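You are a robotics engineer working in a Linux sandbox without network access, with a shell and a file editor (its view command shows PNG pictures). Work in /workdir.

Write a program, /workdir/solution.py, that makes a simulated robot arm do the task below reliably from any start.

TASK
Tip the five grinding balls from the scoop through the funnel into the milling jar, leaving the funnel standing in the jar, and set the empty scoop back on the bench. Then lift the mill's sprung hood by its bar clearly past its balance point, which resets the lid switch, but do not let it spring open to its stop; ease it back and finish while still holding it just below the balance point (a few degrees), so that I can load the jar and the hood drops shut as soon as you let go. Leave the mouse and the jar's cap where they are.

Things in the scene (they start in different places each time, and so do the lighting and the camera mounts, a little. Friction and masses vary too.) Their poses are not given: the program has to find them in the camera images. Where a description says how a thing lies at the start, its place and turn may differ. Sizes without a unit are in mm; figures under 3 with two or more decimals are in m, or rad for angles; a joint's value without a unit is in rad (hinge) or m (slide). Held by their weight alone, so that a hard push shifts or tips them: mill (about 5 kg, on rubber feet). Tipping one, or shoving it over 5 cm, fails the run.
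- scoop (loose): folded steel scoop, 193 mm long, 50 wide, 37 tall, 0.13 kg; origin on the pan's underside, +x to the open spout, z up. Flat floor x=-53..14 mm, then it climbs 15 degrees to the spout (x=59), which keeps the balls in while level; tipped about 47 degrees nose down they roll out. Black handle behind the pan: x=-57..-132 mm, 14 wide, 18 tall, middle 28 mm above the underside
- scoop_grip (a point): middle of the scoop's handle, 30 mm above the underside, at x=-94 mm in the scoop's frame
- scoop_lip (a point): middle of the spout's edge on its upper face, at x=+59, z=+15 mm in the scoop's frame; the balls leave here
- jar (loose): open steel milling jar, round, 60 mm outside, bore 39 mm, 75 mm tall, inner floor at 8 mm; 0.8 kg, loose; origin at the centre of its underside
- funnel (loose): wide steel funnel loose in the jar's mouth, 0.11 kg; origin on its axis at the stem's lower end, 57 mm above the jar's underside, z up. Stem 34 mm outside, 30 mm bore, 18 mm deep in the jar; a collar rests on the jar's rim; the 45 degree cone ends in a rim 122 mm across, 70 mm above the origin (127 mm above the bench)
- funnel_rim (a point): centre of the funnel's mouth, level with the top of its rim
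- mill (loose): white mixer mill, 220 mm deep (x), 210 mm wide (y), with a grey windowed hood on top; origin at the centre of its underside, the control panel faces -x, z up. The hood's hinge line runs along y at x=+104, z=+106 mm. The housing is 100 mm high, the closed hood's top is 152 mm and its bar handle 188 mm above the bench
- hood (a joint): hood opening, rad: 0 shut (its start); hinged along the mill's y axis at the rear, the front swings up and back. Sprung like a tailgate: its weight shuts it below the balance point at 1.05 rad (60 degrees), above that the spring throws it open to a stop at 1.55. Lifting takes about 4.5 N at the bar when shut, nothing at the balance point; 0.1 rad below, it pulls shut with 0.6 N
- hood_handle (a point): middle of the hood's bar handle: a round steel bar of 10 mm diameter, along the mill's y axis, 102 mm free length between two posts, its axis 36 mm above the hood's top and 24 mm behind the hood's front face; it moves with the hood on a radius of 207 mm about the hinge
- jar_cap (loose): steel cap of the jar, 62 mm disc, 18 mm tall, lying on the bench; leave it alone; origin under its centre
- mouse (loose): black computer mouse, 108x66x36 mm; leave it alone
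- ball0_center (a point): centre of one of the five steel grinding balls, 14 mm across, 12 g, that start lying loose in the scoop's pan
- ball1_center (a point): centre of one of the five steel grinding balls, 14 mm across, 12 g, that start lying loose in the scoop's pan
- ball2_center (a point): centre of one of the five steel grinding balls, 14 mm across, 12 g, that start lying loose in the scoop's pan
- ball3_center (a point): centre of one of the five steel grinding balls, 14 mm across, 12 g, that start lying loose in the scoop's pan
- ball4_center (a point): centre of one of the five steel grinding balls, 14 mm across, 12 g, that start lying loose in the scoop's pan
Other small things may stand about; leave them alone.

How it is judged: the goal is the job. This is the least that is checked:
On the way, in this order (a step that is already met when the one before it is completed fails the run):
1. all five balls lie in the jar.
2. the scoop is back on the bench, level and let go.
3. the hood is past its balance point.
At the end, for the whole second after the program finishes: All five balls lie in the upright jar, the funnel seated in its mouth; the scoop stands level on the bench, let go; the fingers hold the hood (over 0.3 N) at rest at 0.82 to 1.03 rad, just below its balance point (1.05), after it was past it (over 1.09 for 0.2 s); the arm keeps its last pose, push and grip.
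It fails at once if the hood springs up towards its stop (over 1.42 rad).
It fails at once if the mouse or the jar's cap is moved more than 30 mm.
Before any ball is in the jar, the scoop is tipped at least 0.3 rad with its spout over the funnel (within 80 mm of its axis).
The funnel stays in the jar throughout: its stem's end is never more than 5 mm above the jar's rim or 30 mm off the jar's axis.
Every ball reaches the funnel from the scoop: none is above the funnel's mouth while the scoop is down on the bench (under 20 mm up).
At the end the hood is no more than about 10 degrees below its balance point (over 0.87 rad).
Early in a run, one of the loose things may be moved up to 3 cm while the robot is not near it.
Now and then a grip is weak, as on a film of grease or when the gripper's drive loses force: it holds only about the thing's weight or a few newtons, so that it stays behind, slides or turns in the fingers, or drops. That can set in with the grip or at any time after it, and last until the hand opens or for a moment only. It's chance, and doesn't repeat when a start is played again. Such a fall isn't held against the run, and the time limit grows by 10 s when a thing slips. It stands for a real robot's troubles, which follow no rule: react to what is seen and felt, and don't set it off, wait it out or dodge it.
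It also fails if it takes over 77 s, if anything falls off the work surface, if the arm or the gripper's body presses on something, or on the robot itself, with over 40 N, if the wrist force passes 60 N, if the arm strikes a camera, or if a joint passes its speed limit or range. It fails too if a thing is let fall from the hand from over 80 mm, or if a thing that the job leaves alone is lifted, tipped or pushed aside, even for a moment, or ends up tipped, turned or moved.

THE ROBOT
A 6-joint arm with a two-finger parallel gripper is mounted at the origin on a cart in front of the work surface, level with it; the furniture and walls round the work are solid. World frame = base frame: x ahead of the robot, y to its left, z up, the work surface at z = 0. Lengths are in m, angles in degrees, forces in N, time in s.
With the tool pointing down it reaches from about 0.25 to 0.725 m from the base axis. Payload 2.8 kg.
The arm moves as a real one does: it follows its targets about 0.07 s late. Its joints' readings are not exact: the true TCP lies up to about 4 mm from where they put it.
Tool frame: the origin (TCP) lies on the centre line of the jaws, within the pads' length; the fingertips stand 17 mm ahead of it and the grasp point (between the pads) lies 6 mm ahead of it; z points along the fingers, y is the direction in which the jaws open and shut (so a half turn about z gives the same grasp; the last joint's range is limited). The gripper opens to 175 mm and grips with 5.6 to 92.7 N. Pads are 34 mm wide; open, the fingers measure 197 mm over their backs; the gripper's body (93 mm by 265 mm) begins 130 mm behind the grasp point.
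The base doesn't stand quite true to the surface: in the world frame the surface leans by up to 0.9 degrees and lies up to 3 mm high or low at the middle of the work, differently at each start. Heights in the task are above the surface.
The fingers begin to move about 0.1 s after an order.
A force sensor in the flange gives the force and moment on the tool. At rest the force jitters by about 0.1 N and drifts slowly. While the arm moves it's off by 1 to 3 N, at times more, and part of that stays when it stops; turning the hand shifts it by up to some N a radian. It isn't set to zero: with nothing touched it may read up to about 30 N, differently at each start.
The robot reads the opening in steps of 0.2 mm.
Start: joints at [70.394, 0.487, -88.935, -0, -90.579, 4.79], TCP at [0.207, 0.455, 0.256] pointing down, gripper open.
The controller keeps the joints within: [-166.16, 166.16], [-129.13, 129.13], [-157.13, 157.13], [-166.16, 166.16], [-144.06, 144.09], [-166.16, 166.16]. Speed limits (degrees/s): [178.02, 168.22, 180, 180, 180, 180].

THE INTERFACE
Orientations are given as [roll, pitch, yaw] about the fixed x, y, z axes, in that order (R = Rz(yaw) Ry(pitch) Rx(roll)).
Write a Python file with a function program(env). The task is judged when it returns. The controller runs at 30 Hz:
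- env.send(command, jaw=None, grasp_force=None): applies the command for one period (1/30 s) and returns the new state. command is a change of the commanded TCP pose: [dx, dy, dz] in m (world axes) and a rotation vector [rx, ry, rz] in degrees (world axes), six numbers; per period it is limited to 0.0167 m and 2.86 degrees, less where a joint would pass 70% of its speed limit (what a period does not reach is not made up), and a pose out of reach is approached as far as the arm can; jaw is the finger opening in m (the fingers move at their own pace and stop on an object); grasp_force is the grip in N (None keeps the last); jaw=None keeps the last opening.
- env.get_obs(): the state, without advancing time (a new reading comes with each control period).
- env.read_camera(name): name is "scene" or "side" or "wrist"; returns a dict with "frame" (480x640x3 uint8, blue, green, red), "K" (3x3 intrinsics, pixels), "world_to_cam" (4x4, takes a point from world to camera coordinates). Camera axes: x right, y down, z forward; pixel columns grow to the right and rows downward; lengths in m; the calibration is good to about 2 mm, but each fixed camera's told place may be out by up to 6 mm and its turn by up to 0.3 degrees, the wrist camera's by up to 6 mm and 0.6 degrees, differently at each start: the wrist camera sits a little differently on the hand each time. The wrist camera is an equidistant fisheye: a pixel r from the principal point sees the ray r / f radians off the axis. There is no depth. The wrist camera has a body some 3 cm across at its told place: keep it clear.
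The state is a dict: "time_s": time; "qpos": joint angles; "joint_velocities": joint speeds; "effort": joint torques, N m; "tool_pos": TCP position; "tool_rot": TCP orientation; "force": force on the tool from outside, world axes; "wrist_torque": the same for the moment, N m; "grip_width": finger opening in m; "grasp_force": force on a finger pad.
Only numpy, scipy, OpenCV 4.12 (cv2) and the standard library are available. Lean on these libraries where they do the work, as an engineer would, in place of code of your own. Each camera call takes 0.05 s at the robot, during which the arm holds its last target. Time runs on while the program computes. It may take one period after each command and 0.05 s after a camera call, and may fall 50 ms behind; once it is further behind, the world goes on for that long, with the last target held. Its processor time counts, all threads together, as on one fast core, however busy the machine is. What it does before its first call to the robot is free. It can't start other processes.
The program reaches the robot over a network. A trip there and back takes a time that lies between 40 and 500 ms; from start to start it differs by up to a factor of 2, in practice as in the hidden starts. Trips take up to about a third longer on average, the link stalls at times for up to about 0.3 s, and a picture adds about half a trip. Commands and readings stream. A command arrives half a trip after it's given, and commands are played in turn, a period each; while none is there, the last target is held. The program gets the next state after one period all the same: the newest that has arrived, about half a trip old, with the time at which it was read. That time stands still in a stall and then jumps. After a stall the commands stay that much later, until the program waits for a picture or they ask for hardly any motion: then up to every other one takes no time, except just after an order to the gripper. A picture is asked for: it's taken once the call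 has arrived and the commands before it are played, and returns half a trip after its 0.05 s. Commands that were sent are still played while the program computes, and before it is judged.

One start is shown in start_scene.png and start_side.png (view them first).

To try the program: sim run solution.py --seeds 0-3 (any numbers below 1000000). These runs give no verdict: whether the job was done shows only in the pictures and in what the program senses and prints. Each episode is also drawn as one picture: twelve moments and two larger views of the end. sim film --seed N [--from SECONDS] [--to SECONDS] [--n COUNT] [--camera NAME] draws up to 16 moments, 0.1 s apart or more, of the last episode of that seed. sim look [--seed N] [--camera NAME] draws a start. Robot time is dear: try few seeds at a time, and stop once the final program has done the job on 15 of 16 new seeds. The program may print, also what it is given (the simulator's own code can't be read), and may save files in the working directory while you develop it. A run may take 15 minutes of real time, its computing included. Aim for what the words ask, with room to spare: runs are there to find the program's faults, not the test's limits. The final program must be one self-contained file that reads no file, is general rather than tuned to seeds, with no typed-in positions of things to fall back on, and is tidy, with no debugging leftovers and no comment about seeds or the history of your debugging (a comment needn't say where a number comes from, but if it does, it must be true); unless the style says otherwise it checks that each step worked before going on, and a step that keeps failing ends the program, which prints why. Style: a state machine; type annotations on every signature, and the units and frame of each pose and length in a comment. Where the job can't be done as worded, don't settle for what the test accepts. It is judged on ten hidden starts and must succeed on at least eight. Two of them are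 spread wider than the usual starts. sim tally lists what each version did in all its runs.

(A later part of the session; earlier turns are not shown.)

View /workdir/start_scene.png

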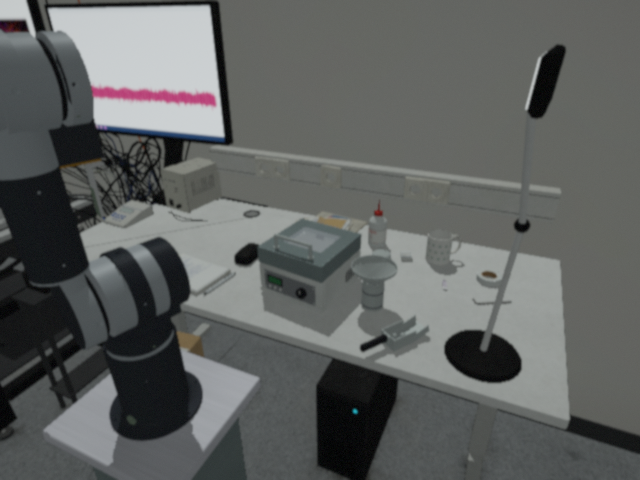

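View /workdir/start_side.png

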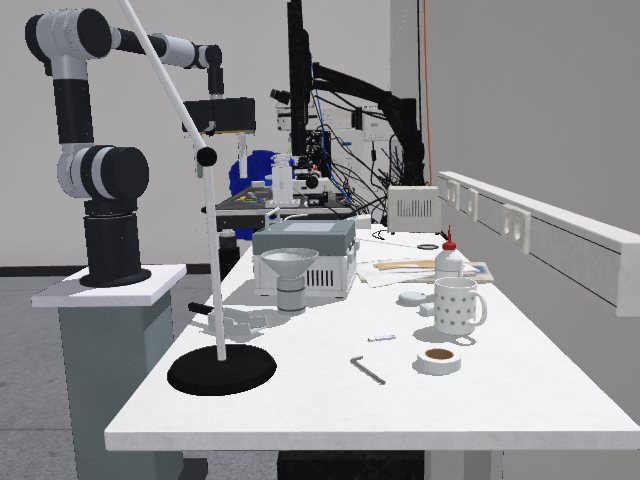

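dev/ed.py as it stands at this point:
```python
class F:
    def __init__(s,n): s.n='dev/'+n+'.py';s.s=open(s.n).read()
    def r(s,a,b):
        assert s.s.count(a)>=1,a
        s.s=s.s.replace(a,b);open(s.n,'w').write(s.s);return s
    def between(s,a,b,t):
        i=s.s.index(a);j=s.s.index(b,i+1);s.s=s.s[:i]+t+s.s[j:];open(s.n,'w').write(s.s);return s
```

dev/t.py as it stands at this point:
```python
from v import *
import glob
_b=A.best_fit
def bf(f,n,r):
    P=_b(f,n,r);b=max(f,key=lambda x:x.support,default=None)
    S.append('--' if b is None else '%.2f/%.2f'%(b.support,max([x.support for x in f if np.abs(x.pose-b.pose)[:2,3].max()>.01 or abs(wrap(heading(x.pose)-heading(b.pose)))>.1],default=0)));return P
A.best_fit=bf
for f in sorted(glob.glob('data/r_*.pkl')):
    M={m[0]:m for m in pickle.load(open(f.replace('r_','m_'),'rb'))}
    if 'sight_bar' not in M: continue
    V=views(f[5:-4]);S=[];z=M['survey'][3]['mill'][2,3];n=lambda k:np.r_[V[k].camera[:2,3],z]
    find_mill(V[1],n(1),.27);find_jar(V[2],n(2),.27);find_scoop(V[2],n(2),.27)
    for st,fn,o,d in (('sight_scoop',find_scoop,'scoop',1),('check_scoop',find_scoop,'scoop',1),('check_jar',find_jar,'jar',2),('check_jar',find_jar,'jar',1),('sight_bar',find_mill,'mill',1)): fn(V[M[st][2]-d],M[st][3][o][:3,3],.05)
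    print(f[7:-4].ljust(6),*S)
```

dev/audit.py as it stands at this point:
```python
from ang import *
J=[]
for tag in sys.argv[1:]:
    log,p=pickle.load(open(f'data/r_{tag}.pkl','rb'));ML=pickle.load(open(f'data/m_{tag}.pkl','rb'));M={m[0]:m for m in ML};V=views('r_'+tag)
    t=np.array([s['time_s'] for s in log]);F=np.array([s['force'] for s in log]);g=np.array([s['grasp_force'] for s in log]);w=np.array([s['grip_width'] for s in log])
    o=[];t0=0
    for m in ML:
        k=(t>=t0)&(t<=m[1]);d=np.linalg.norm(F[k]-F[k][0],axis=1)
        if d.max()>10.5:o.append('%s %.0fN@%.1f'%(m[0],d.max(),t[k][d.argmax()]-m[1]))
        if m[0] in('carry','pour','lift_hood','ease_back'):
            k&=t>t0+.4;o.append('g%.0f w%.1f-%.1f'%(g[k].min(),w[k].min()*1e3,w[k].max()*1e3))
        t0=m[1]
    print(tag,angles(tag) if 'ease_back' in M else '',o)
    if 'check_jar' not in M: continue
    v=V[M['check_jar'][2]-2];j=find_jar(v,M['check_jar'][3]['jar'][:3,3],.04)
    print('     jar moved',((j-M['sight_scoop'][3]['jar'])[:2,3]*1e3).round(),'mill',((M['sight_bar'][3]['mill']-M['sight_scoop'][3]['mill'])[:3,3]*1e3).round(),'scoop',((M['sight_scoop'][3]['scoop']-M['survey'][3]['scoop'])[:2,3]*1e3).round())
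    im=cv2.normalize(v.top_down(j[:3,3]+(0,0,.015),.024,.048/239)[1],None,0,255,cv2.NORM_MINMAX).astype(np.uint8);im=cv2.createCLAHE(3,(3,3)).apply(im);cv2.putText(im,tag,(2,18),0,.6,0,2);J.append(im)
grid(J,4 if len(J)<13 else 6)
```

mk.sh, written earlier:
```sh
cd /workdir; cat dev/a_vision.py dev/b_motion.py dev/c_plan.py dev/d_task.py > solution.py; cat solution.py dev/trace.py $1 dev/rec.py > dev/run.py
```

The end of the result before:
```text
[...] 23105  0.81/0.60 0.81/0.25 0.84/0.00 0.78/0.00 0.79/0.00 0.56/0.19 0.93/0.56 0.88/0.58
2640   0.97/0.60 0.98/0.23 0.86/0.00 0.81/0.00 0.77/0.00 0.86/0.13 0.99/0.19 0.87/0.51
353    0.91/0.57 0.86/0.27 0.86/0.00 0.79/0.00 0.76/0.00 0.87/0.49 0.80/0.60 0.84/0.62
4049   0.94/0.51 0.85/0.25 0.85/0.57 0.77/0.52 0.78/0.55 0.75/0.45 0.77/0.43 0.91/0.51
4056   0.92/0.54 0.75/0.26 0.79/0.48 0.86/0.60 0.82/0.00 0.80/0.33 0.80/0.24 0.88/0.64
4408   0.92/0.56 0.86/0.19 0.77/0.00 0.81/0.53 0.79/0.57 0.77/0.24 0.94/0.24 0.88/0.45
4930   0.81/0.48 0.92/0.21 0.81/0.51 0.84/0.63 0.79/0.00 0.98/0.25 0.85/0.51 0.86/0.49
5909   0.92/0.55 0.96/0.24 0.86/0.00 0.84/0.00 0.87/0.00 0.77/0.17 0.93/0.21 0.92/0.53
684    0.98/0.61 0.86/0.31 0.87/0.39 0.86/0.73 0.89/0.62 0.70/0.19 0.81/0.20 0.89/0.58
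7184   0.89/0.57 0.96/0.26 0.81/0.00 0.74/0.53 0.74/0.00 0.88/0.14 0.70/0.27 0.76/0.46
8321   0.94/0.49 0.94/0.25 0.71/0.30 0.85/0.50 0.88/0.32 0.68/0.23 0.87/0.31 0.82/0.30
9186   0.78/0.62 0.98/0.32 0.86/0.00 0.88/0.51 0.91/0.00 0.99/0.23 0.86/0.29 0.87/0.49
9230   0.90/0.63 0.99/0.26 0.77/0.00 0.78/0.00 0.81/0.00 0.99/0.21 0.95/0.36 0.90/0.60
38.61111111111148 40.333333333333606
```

```bash
cd /workdir; cat > dev/e.py <<'E'
from ed import F
v=F('a_vision')
v.r("def best_fit(fits: Sequence[Fit], near: Array, reach: float)","def best_fit(fits: Sequence[Fit], near: Array, reach: float, support: float)").r("best.support >= 0.52","best.support >= support")
v.r("The best supported world pose that lies about within reach (m) of a world point.","The best world pose about within reach (m) of a world point, if it has enough support.")
for n in ('mill','jar','scoop'): v.r(f"def find_{n}(view: View, near: Array, reach: float)",f"def find_{n}(view: View, near: Array, reach: float, support: float = 0.52)")
v.r("], near, reach)","], near, reach, support)").r("best_fit(fits, near, reach)","best_fit(fits, near, reach, support)")
F('d_task').r("self.near(bench.jar), 0.04)","self.near(bench.jar), 0.04, support=0.63)").r("self.near(bench.mill), 0.04)","self.near(bench.mill), 0.04, support=0.63)").r("self.near(self.bench.jar), 0.04)","self.near(self.bench.jar), 0.04, support=0.42)  # may be in shadow")
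F('mock').r("lambda *a:b.","lambda *a,**k:b.")
E
python3 dev/e.py; sh dev/mk.sh; awk 'length>100{print FNR}' solution.py; python3 dev/t.py | tail -1; OMP_NUM_THREADS=1 timeout 400 python3 dev/mock.py 5 4 && md5sum solution.py && timeout 3000 sim run dev/run.py --seeds 200-205 > dev/f1.txt; grep -vE 'drawn|calibrate' dev/f1.txt; python3 dev/audit.py $(awk '/tag/{print $2}' dev/f1.txt)
```

View /workdir/m.png

```bash
cd /workdir; cat dev/a_vision.py
```

```text
38.85555555555592 39.76666666666697
b43da5d469ce29ae25f1e417345419f7  solution.py
seed 200: ran (41.53 s, 1.43 s of it while the program computed)
  peaks (forces smoothed over 0.04 s; joint_speed as a share of its limit): {'wrist_N': 20.07, 'joint_speed': 0.55}
  printed:
    tag 11260
    mill [ 0.4955 -0.0659 -0.0015] 10 jar [ 0.6043 -0.3806 -0.0025] scoop [ 0.5314 -0.2845 -0.0018] 16 lamp [ 0.4299 -0.6009  0.0079]
    grasp [  8. -10.  -1.] [-0.016  0.     0.033] pour dir 40 carry z 0.18
    Done: balls poured, scoop set down, hood held at 0.97 rad.
seed 201: ran (43.32 s, 1.53 s of it while the program computed)
  peaks (forces smoothed over 0.04 s; joint_speed as a share of its limit): {'wrist_N': 17.34, 'joint_speed': 0.58}
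  printed:
    tag 2461
    mill [ 0.5339 -0.1408 -0.0064] -14 jar [ 0.5509 -0.3684 -0.0072] scoop [ 0.4658 -0.3663 -0.0066] 95 lamp [ 0.4256 -0.6007  0.0032]
    grasp [-0.  0.  0.] [-0.08   0.     0.031] pour dir 60 carry z 0.174
    Done: balls poured, scoop set down, hood held at 0.97 rad.
seed 202: ran (43.29 s, 1.54 s of it while the program computed)
  peaks (forces smoothed over 0.04 s; joint_speed as a share of its limit): {'wrist_N': 18.66, 'joint_speed': 0.55}
  printed:
    tag 11815
    mill [ 0.4974 -0.1099 -0.0038] -10 jar [ 0.5937 -0.4039 -0.0039] scoop [ 0.395  -0.3286 -0.0041] 168 lamp [ 0.4295 -0.6021  0.0061]
    grasp [  4.   0. 180.] [-0.013 -0.     0.035] pour dir 60 carry z 0.181
    Done: balls poured, scoop set down, hood held at 0.98 rad.
seed 203: ran (42.26 s, 1.36 s of it while the program computed)
  peaks (forces smoothed over 0.04 s; joint_speed as a share of its limit): {'wrist_N': 19.15, 'joint_speed': 0.55}
  printed:
    tag 11885
    mill [ 0.5359  0.0016 -0.0016] -10 jar [ 0.6737 -0.2628 -0.0015] scoop [ 0.5368 -0.2154 -0.0015] 92 lamp [ 0.4263 -0.6046  0.0086]
    grasp [ -0.   0. 180.] [-0.013 -0.     0.031] pour dir 60 carry z 0.18
    Done: balls poured, scoop set down, hood held at 0.98 rad.
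seed 204: ran (43.63 s, 1.37 s of it while the program computed)
  peaks (forces smoothed over 0.04 s; joint_speed as a share of its limit): {'wrist_N': 15.67, 'joint_speed': 0.53}
  printed:
    tag 3746
    mill [ 0.5032 -0.1784 -0.0015] -38 jar [ 0.5979 -0.3652 -0.0007] scoop [ 0.4833 -0.4157 -0.0019] -64 lamp [ 0.426  -0.6007  0.0084]
    grasp [-0. 10. -0.] [-0.01   0.     0.037] pour dir 40 carry z 0.186
    Done: balls poured, scoop set down, hood held at 0.97 rad.
seed 205: ran (42.53 s, 1.38 s of it while the program computed)
  peaks (forces smoothed over 0.04 s; joint_speed as a share of its limit): {'wrist_N': 18.18, 'joint_speed': 0.55}
  printed:
    tag 10506
    mill [ 0.4895 -0.0405 -0.0008] -27 jar [ 0.6416 -0.2796 -0.0015] scoop [ 0.5059 -0.3236 -0.0012] 164 lamp [ 0.4265 -0.5973  0.0088]
    grasp [  4.   0. 180.] [-0.013 -0.     0.031] pour dir -120 carry z 0.179
    Done: balls poured, scoop set down, hood held at 0.97 rad.
6 run
11260 [1.199, 0.88, 0.961, 0.88] ['g39 w51.7-51.7', 'g39 w50.4-51.7', 'set_down 11N@-0.6', 'lift_hood 14N@-4.0', 'g16 w9.6-9.6', 'ease_back 11N@-0.0', 'g16 w9.6-9.6']
     jar moved [-1.  1.] mill [ 6. -0.  2.] scoop [-1. -1.]
2461 [1.197, 0.68, 0.962, 0.71] ['g40 w13.9-13.9', 'g40 w13.9-13.9', 'grasp_bar 16N@-0.2', 'lift_hood 19N@-3.9', 'g16 w9.6-9.6', 'g16 w9.6-9.6']
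     jar moved [-0.  3.] mill [ -6. -19.   1.] scoop [-0. -2.]
11815 [1.194, 0.95, 0.964, 0.85] ['g40 w50.4-50.4', 'g40 w49.9-50.4', 'lift_hood 20N@-3.9', 'g16 w9.6-9.6', 'g16 w9.6-9.6']
     jar moved [ 0. -1.] mill [ 5. -1.  0.] scoop [0. 3.]
11885 [1.184, 0.95, 0.962, 0.85] ['g40 w49.9-49.9', 'g40 w49.9-49.9', 'lift_hood 16N@-4.0', 'g16 w9.6-9.6', 'g16 w9.6-9.6']
     jar moved [-2. -2.] mill [ 3. -2.  5.] scoop [ 3. -0.]
3746 [1.204, 0.99, 0.964, 0.85] ['g40 w49.9-49.9', 'g40 w49.9-49.9', 'grasp_bar 17N@-0.2', 'lift_hood 18N@-3.9', 'g16 w9.6-9.6', 'g16 w9.6-9.6']
     jar moved [ 1. -2.] mill [ 5. -0.  1.] scoop [2. 2.]
10506 [1.183, 0.97, 0.959, 0.97] ['survey 12N@-1.8', 'g40 w50.5-50.5', 'g39 w49.9-50.5', 'set_down 12N@-0.6', 'grasp_bar 22N@-0.2', 'lift_hood 16N@-4.0', 'g16 w9.6-9.6', 'g16 w9.6-9.6']
     jar moved [-1. -0.] mill [4. 2. 1.] scoop [-1.  0.]
Traceback (most recent call last):
  File "/workdir/dev/t.py", line 12, in <module>
    find_mill(V[1],n(1),.27);find_jar(V[2],n(2),.27);find_scoop(V[2],n(2),.27)
    ~~~~~~~~~^^^^^^^^^^^^^^^
  File "/workdir/dev/a_vision.py", line 334, in find_mill
    return best_fit([fit_edges(view, HOOD_EDGES, pose, [0.01, 0.01, 0.004, 0, 0, 0.1])
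TypeError: bf() takes 3 positional arguments but 4 were given
```

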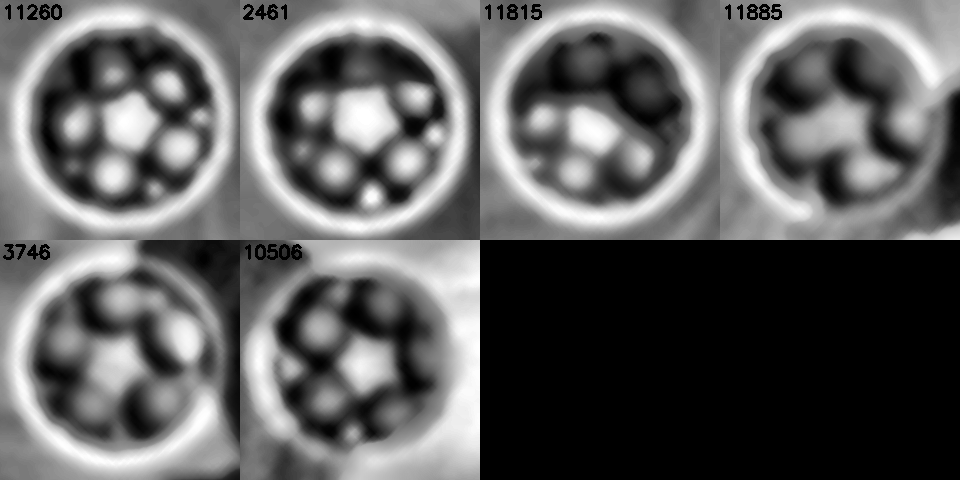

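```text
"""Pour the grinding balls into the milling jar, then hold the mill's hood just below balance.

Lengths are in m, angles in rad, forces in N and times in s unless a comment says otherwise.
A pose is a 4x4 matrix that takes points from a thing's own frame to the world (base) frame.
The frames of the tool, scoop, jar and mill are those of the task description.
"""
from __future__ import annotations

from collections import Counter
from enum import Enum, auto
from itertools import product
from typing import Any, Callable, Iterator, NamedTuple, Sequence

import cv2
import numpy as np
from numpy.typing import ArrayLike
from scipy.interpolate import make_interp_spline
from scipy.ndimage import gaussian_filter1d, maximum_filter
from scipy.optimize import least_squares
from scipy.spatial.transform import Rotation

Array = np.ndarray
DEG = np.pi / 180
PERIOD = 1 / 30

# Hand: m, tool frame.
TIP_Z = 0.017
PAD_HALF_WIDTH = 0.017
FINGER_THICKNESS = 0.011
FULL_OPENING = 0.175
BODY_Z = -0.124
BODY_HALF_X, BODY_HALF_Y = 0.0465, 0.1325

# Scoop: m, scoop frame.
LIP = np.array([0.059, 0.0, 0.015])
HANDLE_MID_X = -0.094
WALL_TOP = 0.034

# Funnel: m, jar frame.
RIM_RADIUS, RIM_Z = 0.061, 0.127
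THROAT_RADIUS, THROAT_Z = 0.0153, 0.0775

# Desk lamp: m, world axes, from the middle of its foot, which is found in the pictures.
LAMP_FOOT_RADIUS = 0.08
LAMP_STEM = np.array([(0, 0, 0), (0, -0.02, 0.34), (-0.11, 0, 0.57), (-0.27, 0, 0.69)])

# Mill: m, mill frame.
HOOD_TOP = 0.152
HINGE = np.array([0.104, 0.0, 0.106])
BAR = np.array([-0.086, 0.0, 0.188])


class StepFailed(Exception):
    """A step did not work; the message says why."""


# ---------------------------------------------------------------- geometry

def shift(x: float, y: float, z: float) -> Array:
    """Pure translation, m."""
    pose = np.eye(4)
    pose[:3, 3] = x, y, z
    return pose


def turn(axis: str, angle: ArrayLike) -> Array:
    """Pure rotation about one axis; an array of angles gives a stack of poses."""
    angle = np.asarray(angle, float)
    i, j = {"x": (1, 2), "y": (2, 0), "z": (0, 1)}[axis]
    pose = np.zeros(angle.shape + (4, 4)) + np.eye(4)
    pose[..., i, i] = pose[..., j, j] = np.cos(angle)
    pose[..., j, i] = np.sin(angle)
    pose[..., i, j] = -pose[..., j, i]
    return pose


def from_vector(vector: Array) -> Array:
    """Pose from a translation (m) followed by a rotation vector (rad)."""
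    pose = shift(*vector[:3])
    pose[:3, :3] = Rotation.from_rotvec(vector[3:]).as_matrix()
    return pose


def transform(pose: Array, points: ArrayLike) -> Array:
    """Apply one pose to points (..., 3), m."""
    return np.asarray(points) @ pose[:3, :3].T + pose[:3, 3]


def heading(pose: Array) -> float:
    """Direction of a pose's x axis about the world's z axis."""
    return float(np.arctan2(pose[1, 0], pose[0, 0]))


def wrap(angle: ArrayLike) -> Array:
    return (np.asarray(angle) + np.pi) % (2 * np.pi) - np.pi


def lattice(xs: ArrayLike, ys: ArrayLike, zs: ArrayLike) -> Array:
    """All combinations of the coordinates, as points (n, 3)."""
    return np.stack(np.meshgrid(xs, ys, zs), -1).reshape(-1, 3)


def disc(radius: float, z: float) -> Array:
    """Points 1 mm apart that fill a level disc about the z axis, m."""
    ticks = np.arange(-radius, radius, 0.001)
    points = lattice(ticks, ticks, [z])
    return points[np.hypot(points[:, 0], points[:, 1]) < radius]


# ---------------------------------------------------------------- edge models
# An edge model has one row per sample: a point (m) and a tangent in the thing's frame, and
# a polarity: +1 or -1 if the picture brightens or darkens across the edge, 0 if it may do either.

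def polyline(corners: Sequence[ArrayLike], spacing: float, polarity: float = 0) -> Array:
    rows = []
    for a, b in zip(np.array(corners[:-1]), np.array(corners[1:])):
        length = np.linalg.norm(b - a)
        count = max(2, round(length / spacing))
        rows += [np.r_[a + (b - a) * (k + 0.5) / count, (b - a) / length, polarity]
                 for k in range(count)]
    return np.array(rows)


def rectangle(x0: float, x1: float, half_y: float, z: float, spacing: float,
              polarity: float = 0) -> Array:
    """Level rectangle; seen from above, polarity +1 means darker inside."""
    corners = [(x0, -half_y, z), (x1, -half_y, z), (x1, half_y, z), (x0, half_y, z)]
    return polyline(corners + corners[:1], spacing, polarity)


def circle(radius: float, z: float, count: int) -> Array:
    angle = np.linspace(0, 2 * np.pi, count, endpoint=False)
    c, s, zero = np.cos(angle), np.sin(angle), np.zeros(count)
    return np.c_[radius * c, radius * s, zero + z, -s, c, zero, zero]


def pad_edges(opening: float) -> Array:
    """Outlines of both finger pads in the tool frame, for a jaw opening in m."""
    front, back, tip, root = 0.0151, -0.0175, 0.0175, -0.0652  # m, x and z of the green face
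    half = opening / 2 + 0.0015  # m, the outline lies at the foot of the pad's ribs
    outline = [(front, root), (front, tip), (back, tip), (back, root), (front, root)]
    return np.vstack([polyline([(x, side * half, z) for x, z in outline], 0.003, -side)
                      for side in (1, -1)])


HOOD_EDGES = np.vstack([rectangle(-0.110, 0.110, 0.105, HOOD_TOP, 0.010),
                        rectangle(-0.0472, 0.0648, 0.0633, HOOD_TOP, 0.006, -1)])
FUNNEL_EDGES = np.vstack([circle(0.0598, RIM_Z, 60), circle(THROAT_RADIUS, THROAT_Z, 24)])
SCOOP_EDGES = np.vstack([
    rectangle(-0.132, -0.058, 0.007, 0.034, 0.0035, 1),
    polyline([(0.017, 0.025, WALL_TOP), (-0.053, 0.025, WALL_TOP),
              (-0.053, -0.025, WALL_TOP), (0.017, -0.025, WALL_TOP)], 0.005),
    polyline([(0.020, 0.025, 0.022), (0.056, 0.025, 0.033)], 0.005),
    polyline([(0.020, -0.025, 0.022), (0.056, -0.025, 0.033)], 0.005),
    polyline([(0.061, -0.02, 0.015), (0.061, 0.02, 0.015)], 0.005)])


# ---------------------------------------------------------------- vision
# The mill, jar and scoop are searched for within reach (m) of near, a world point on the bench.

def sample(image: Array, pixels: Array) -> Array:
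    """Bilinear lookup at pixel positions (rows, columns, 2); 0 outside the image."""
    return cv2.remap(image, pixels.astype(np.float32), None, cv2.INTER_LINEAR)


class View:
    """One wrist picture, with the camera's and the tool's pose in the world."""

    def __init__(self, frame: Array, intrinsics: Array, camera: Array, tool: Array,
                 opening: float) -> None:
        self.frame, self.intrinsics, self.camera = frame, intrinsics, camera
        self.tool, self.opening = tool, opening
        self.world_to_camera = np.linalg.inv(camera)
        grey = cv2.cvtColor(frame, cv2.COLOR_BGR2GRAY).astype(np.float32)
        self.grey = cv2.GaussianBlur(grey, (0, 0), 0.7) + 15
        self.shade = np.log(self.grey)
        self.clear = self._unblocked_pixels()

    def project(self, points: Array) -> Array:
        """World points (m) to pixels of the equidistant fisheye."""
        local = transform(self.world_to_camera, points)
        off_axis = np.hypot(local[..., 0], local[..., 1]) + 1e-9
        scale = self.intrinsics[0, 0] * np.arctan2(off_axis, local[..., 2]) / off_axis
        return local[..., :2] * scale[..., None] + self.intrinsics[:2, 2]

    def _unblocked_pixels(self) -> Array:
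        """1 where the picture shows the scene, 0 where it shows the hand."""
        mask = np.zeros(self.shade.shape, np.float32)
        mask[3:-3, 3:-3] = 1
        body = self.grey < self.grey[400] + 8  # the black body always fills the lowest rows
        body[:310] = False
        mask[cv2.dilate(body.astype(np.uint8), np.ones((9, 9), np.uint8)) > 0] = 0
        half = self.opening / 2
        parts = [lattice([-0.05, 0.023], [y, y + 0.03], [BODY_Z])
                 for y in np.arange(-0.135, 0.13, 0.03)]
        for side in (1, -1):
            parts.append(lattice([-0.019, 0.019], side * (half + np.array([-0.001, 0.013])),
                                 [BODY_Z, -0.06, TIP_Z + 0.002]))
            parts.append(lattice([-0.03, 0.026], side * (half + np.array([0, 0.035, 0.07])),
                                 [BODY_Z, BODY_Z + 0.012]))
        for part in parts:
            outline = self.project(transform(self.tool, part)).round().astype(np.int32)
            cv2.fillConvexPoly(mask, cv2.convexHull(outline), 0)
        return mask

    def top_down(self, centre: Array, reach: float, step: float) -> tuple[Array, Array, Array]:
        """World points, shade and validity of a level grid round a world point; all in m."""
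        ticks = np.arange(-reach, reach + step / 2, step)
        points = (centre + lattice(ticks, ticks, [0])).reshape(len(ticks), len(ticks), 3)
        pixels = self.project(points)
        return points, sample(self.shade, pixels), sample(self.clear, pixels) > 0.99


class Fit(NamedTuple):
    pose: Array  # world frame
    support: float  # share of the model's visible samples that lie on an edge in the picture


def nearest_edges(view: View, image: Array, clear: Array, model: Array, pose: Array,
                  reach: int) -> tuple[Array, Array, Array]:
    """Search reach pixels across each model edge; gives edge pixels, normals and a found flag."""
    pixels = view.project(transform(pose, model[:, :3]))
    along = view.project(transform(pose, model[:, :3] + 1e-4 * model[:, 3:6])) - pixels
    normals = along[:, ::-1] * (-1, 1) / np.linalg.norm(along, axis=1, keepdims=True)
    steps = np.arange(-reach - 1, reach + 1.25, 0.25)
    line = pixels[:, None] + steps[:, None] * normals[:, None]
    profile, valid = sample(image, line), sample(clear, line) > 0.99
    profile /= profile.mean(1, keepdims=True) + 1e-6
    slope = (profile[:, 6:] - profile[:, :-6]) * (valid[:, 6:] & valid[:, :-6])
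    slope = np.where(model[:, 6:] == 0, np.abs(slope), slope * model[:, 6:])
    inner, steps = slope[:, 1:-1], steps[4:-4]
    peaks = np.where((inner >= slope[:, :-2]) & (inner > slope[:, 2:]) & (inner > 0.03), inner, 0)
    merit = np.sqrt(peaks) * np.exp(-0.5 * (steps / reach) ** 2)
    return pixels + steps[merit.argmax(1), None] * normals, normals, merit.max(1) > 0


def fit_edges(view: View, model: Array, guess: Array, spread: ArrayLike,
              reaches: Sequence[int] = (6, 3, 2), image: Array | None = None) -> Fit:
    """Refine a pose so that the model's edges fall on the picture's.

    spread is the guess's uncertainty along (m) and about (rad) its own axes; 0 fixes an axis.
    """
    clear = view.clear if image is None else np.ones_like(view.clear)
    image = view.grey if image is None else image
    axes = np.diag(spread)[np.asarray(spread) > 0]
    change, pose = np.zeros(len(axes)), guess
    for reach in reaches:
        edges, normals, found = nearest_edges(view, image, clear, model, pose, reach)

        def misfit(trial: Array) -> Array:
            pixels = view.project(transform(guess @ from_vector(trial @ axes), model[:, :3]))
            gap = ((pixels - edges) * normals).sum(1) * found
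            scale = reach / 4
            return np.r_[np.sign(gap) * scale * np.sqrt(np.log1p((gap / scale) ** 2)), trial]

        change = least_squares(misfit, change, max_nfev=6, ftol=1e-3).x
        pose = guess @ from_vector(change @ axes)
    in_sight = sample(clear, view.project(transform(pose, model[None, :, :3]))).mean()
    on_edge = nearest_edges(view, image, clear, model, pose, 1)[2].mean()
    return Fit(pose, float(on_edge / max(in_sight, 0.7)))


def fit_pads(view: View) -> Fit:
    """Pose of the tool as the camera sees it, from the outlines of the green pads."""
    blue, green, red = cv2.split(cv2.GaussianBlur(view.frame.astype(np.float32), (0, 0), 1.2))
    greenness = 1 + 4 * (2 * green - red - blue) / (blue + green + red + 45)
    return fit_edges(view, pad_edges(view.opening), view.tool, [0.005] * 3 + [0.003] * 3,
                     (20, 10, 4, 2), greenness)


def edge_map(shade: Array, valid: Array) -> tuple[Array, Array]:
    """Gradient of a top-down picture along world x and y, scaled to at most unit length."""
    inside = cv2.erode(valid.astype(np.uint8), np.ones((3, 3), np.uint8))
    gx, gy = (cv2.Sobel(shade, -1, dx, 1 - dx) * inside for dx in (1, 0))
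    size = np.hypot(gx, gy) + 0.25
    return gx / size, gy / size


def match_edges(gradient: tuple[Array, Array], model: Array, cells: Array, yaw: float,
                step: float) -> Array:
    """How well a level model, turned by yaw, matches a top-down edge map at each cell."""
    rotation = turn("z", yaw)[:2, :2]
    where = (cells[:, None] + model[:, :2] @ rotation.T / step).astype(np.float32)
    tx, ty = (model[:, 3:5] @ rotation.T).T.astype(np.float32)
    gx, gy = sample(gradient[0], where), sample(gradient[1], where)
    across = gx * ty - gy * tx
    across = np.where(model[:, 6] == 0, np.abs(across), across * model[:, 6].astype(np.float32))
    return (across - 0.5 * np.abs(gx * tx + gy * ty)).mean(1)


def strongest_cells(score: Array, count: int, apart: int) -> Array:
    """(column, row) of the highest local maxima of a map."""
    rows, columns = np.nonzero((score == cv2.dilate(score, np.ones((apart, apart)))) & (score > 0))
    best = np.argsort(-score[rows, columns])[:count]
    return np.c_[columns[best], rows[best]]


def correlate(image: Array, offsets: Array, weights: ArrayLike) -> Array:
    """At each cell, the weighted sum of the image at the given (column, row) offsets."""
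    cells = offsets.round().astype(int)
    half = np.abs(cells).max()
    kernel = np.zeros((2 * half + 1, 2 * half + 1), np.float32)
    np.add.at(kernel, (cells[:, 1] + half, cells[:, 0] + half), weights)
    return cv2.filter2D(image, -1, kernel, borderType=cv2.BORDER_CONSTANT)


def outline_score(gradient: tuple[Array, Array], model: Array, yaw: float, step: float) -> Array:
    """At each cell, how well a level model's edges run along those of a top-down edge map."""
    gx, gy = gradient
    rotation = turn("z", yaw)[:2, :2]
    offsets, (tx, ty) = model[:, :2] @ rotation.T / step, rotation @ model[:, 3:5].T
    return (correlate(gx * gx - gy * gy, offsets, ty * ty - tx * tx)
            - correlate(gx * gy, offsets, 4 * tx * ty)) / len(model)


def best_fit(fits: Sequence[Fit], near: Array, reach: float, support: float) -> Array | None:
    """The best world pose about within reach (m) of a world point, if it has enough support."""
    fits = [fit for fit in fits if np.abs(fit.pose[:3, 3] - near).max() < 1.3 * reach]
    best = max(fits, key=lambda fit: fit.support, default=None)
    return best.pose if best is not None and best.support >= support else None


def find_mill(view: View, near: Array, reach: float, support: float = 0.52) -> Array | None:
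    """World pose of the mill, from its shut hood's outline and window."""
    step = 0.004  # m per cell
    points, shade, valid = view.top_down(near + (0, 0, HOOD_TOP), reach + 0.15, step)
    gradient = edge_map(shade, valid)
    yaws = np.arange(-60, 61, 3) * DEG
    scores = np.array([outline_score(gradient, HOOD_EDGES, yaw, step) for yaw in yaws])
    tops = np.argwhere(scores == maximum_filter(scores, (9, 5, 5)))
    tops = tops[np.argsort(-scores[tuple(tops.T)])[:4]]
    guesses = [shift(*points[row, column, :2], near[2]) @ turn("z", yaws[k])
               for k, row, column in tops]
    return best_fit([fit_edges(view, HOOD_EDGES, pose, [0.01, 0.01, 0.004, 0, 0, 0.1])
                     for pose in guesses], near, reach, support)


def plain_dark_disc(view: View, jar: Array) -> bool:
    """Whether the funnel of a supposed jar (world pose) is very dark and has no throat."""
    cone = sample(view.shade, view.project(transform(jar, circle(0.04, 0.1, 24)[None, :, :3])))
    throat = nearest_edges(view, view.grey + 40, view.clear, FUNNEL_EDGES[-24:], jar, 2)[2]
    return bool(np.median(cone) < np.percentile(view.shade, 85) - 0.7 and throat.mean() < 0.5)


def find_jar(view: View, near: Array, reach: float, support: float = 0.52) -> Array | None:
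    """World pose of the jar, from the rim and throat of the funnel standing in it."""
    step = 0.003  # m per cell
    points, shade, valid = view.top_down(near + (0, 0, RIM_Z), reach + 0.07, step)
    score = outline_score(edge_map(shade, valid), circle(RIM_RADIUS, 0, 120), 0.0, step)
    guesses = [shift(*points[row, column, :2], near[2])
               for column, row in strongest_cells(score, 4, 15)]
    fits = [fit_edges(view, FUNNEL_EDGES, pose, [0.01, 0.01, 0.0008, 0, 0, 0]) for pose in guesses]
    if reach > 0.1:  # a wide search also meets the lamp's foot, which looks the same size
        fits = [fit for fit in fits if not plain_dark_disc(view, fit.pose)]
    return best_fit(fits, near, reach, support)


def find_scoop(view: View, near: Array, reach: float, support: float = 0.52) -> Array | None:
    """World pose of the scoop standing on the bench, from its dark handle and its outline."""
    step = 0.0025  # m per cell
    points, shade, valid = view.top_down(near + (0, 0, WALL_TOP), reach + 0.15, step)
    gradient = edge_map(shade, valid)
    narrow_dark = cv2.morphologyEx(shade, cv2.MORPH_BLACKHAT, np.ones((15, 15))) * valid
    narrow_dark *= np.hypot(points[..., 0], points[..., 1]) < 0.8
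    seeds = strongest_cells(cv2.GaussianBlur(narrow_dark, (0, 0), 6), 10, 15)
    around = lattice(np.arange(-9, 10), np.arange(-9, 10), [0])[:, :2]
    cells = (seeds[:, None] + around).reshape(-1, 2).clip(0, len(shade) - 1)
    cells = cells[narrow_dark[cells[:, 1], cells[:, 0]] > 0.25]
    if len(cells) == 0:
        return None
    model = SCOOP_EDGES[::2] - np.r_[HANDLE_MID_X, np.zeros(6)]
    guesses = []
    for yaw in np.arange(0, 360, 4) * DEG:
        spine = np.linspace(-0.032, 0.032, 7)[:, None] * (np.cos(yaw), np.sin(yaw)) / step
        darkness = np.sort(sample(narrow_dark, cells[:, None] + spine))[:, 1]
        likely = darkness > 0.2
        if likely.any():
            score = (match_edges(gradient, model, cells[likely], yaw, step)
                     + 0.2 * darkness[likely].clip(0, 1))
            column, row = cells[likely][score.argmax()]
            guesses.append((score.max(), shift(*points[row, column, :2], near[2])
                            @ turn("z", yaw) @ shift(-HANDLE_MID_X, 0, 0)))
    guesses.sort(key=lambda entry: -entry[0])
    return best_fit([fit_edges(view, SCOOP_EDGES, pose, [0.01, 0.01, 0.001, 0, 0, 0.1])
                     for _, pose in guesses[:4]], near, reach, support)


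def find_lamp(view: View, jar: Array) -> Array | None:
    """World position (m) of the desk lamp's round black foot; jar is the jar's world pose."""
    step = 0.006  # m per cell
    points, shade, valid = view.top_down(np.r_[view.camera[:2, 3], jar[2, 3] + 0.01], 0.5, step)
    gx, gy = edge_map(shade, valid)
    outward = circle(1, 0, 100)[:, :2]
    offsets = outward * LAMP_FOOT_RADIUS / step
    score = correlate(gx, offsets, outward[:, 0]) + correlate(gy, offsets, outward[:, 1])
    score *= np.linalg.norm(points - jar[:3, 3], axis=2) > LAMP_FOOT_RADIUS + 0.03
    score *= cv2.blur(shade, (15, 15)) < np.percentile(shade[valid], 80) - 0.5
    _, top, _, (column, row) = cv2.minMaxLoc(score / len(outward))
    return points[row, column] if top > 0.35 else None


def scoop_swing(view: View, grip: Array) -> float:
    """Angle by which the scoop has turned in the jaws; grip is the tool's pose in its frame."""
    pivot = shift(*transform(grip, (0, 0, TIP_Z / 2)))
    gripped = view.tool @ np.linalg.inv(grip)
    x = SCOOP_EDGES[:, 0]
    if grip[0, 0] < 0:  # the camera is over the handle
        model, margin = SCOOP_EDGES, 0.08
    else:  # it sees only the spout and the back wall, which are less distinct
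        model, margin = SCOOP_EDGES[(x > 0.018) | np.isclose(x, -0.053)], 0.25
    fits = [fit_edges(view, model, gripped @ pivot @ turn("y", angle) @ np.linalg.inv(pivot),
                      [0.004, 0.001, 0.004, 0, 0.06 if angle else 0.005, 0.01], (8, 4, 2))
            for angle in np.array([0, 20, -20, -32, -44, -56]) * DEG]
    best = max(fits, key=lambda fit: fit.support)
    if best.support < fits[0].support + margin:
        return 0.0
    return float(np.arcsin((np.linalg.inv(gripped) @ best.pose)[0, 2]))


def seam_share(view: View, points: Array) -> float:
    """Share of world points (m) on thin dark seams, which balls have and bare steel has not."""
    kernel = cv2.getStructuringElement(cv2.MORPH_ELLIPSE, (9, 9))
    seams = cv2.morphologyEx(cv2.GaussianBlur(view.shade, (0, 0), 0.6), cv2.MORPH_BLACKHAT, kernel)
    return float((sample(seams, view.project(points[None])) > 0.025).mean())


def open_share(view: View, jar: Array) -> float:
    """Share of the throat over a jar (world pose) that shows as a dark hole when seen aslant."""
    hole, edge = (sample(view.shade, view.project(transform(jar, points[None]))) for points in
                  (disc(0.011, THROAT_Z), circle(THROAT_RADIUS + 0.002, THROAT_Z, 40)[:, :3]))
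    return float((hole < np.percentile(edge, 30) - 0.1).mean())


def search(name: str, finder: Callable[[View, Array, float], Array | None],
           views: Sequence[View], bench_z: float) -> Array:
    """World pose of a thing from the first picture that shows it; bench_z is a world height, m."""
    for view in views:
        pose = finder(view, np.r_[view.camera[:2, 3], bench_z], 0.27)
        if pose is not None:
            return pose
    raise StepFailed(f"the {name} is not seen on the bench")
```

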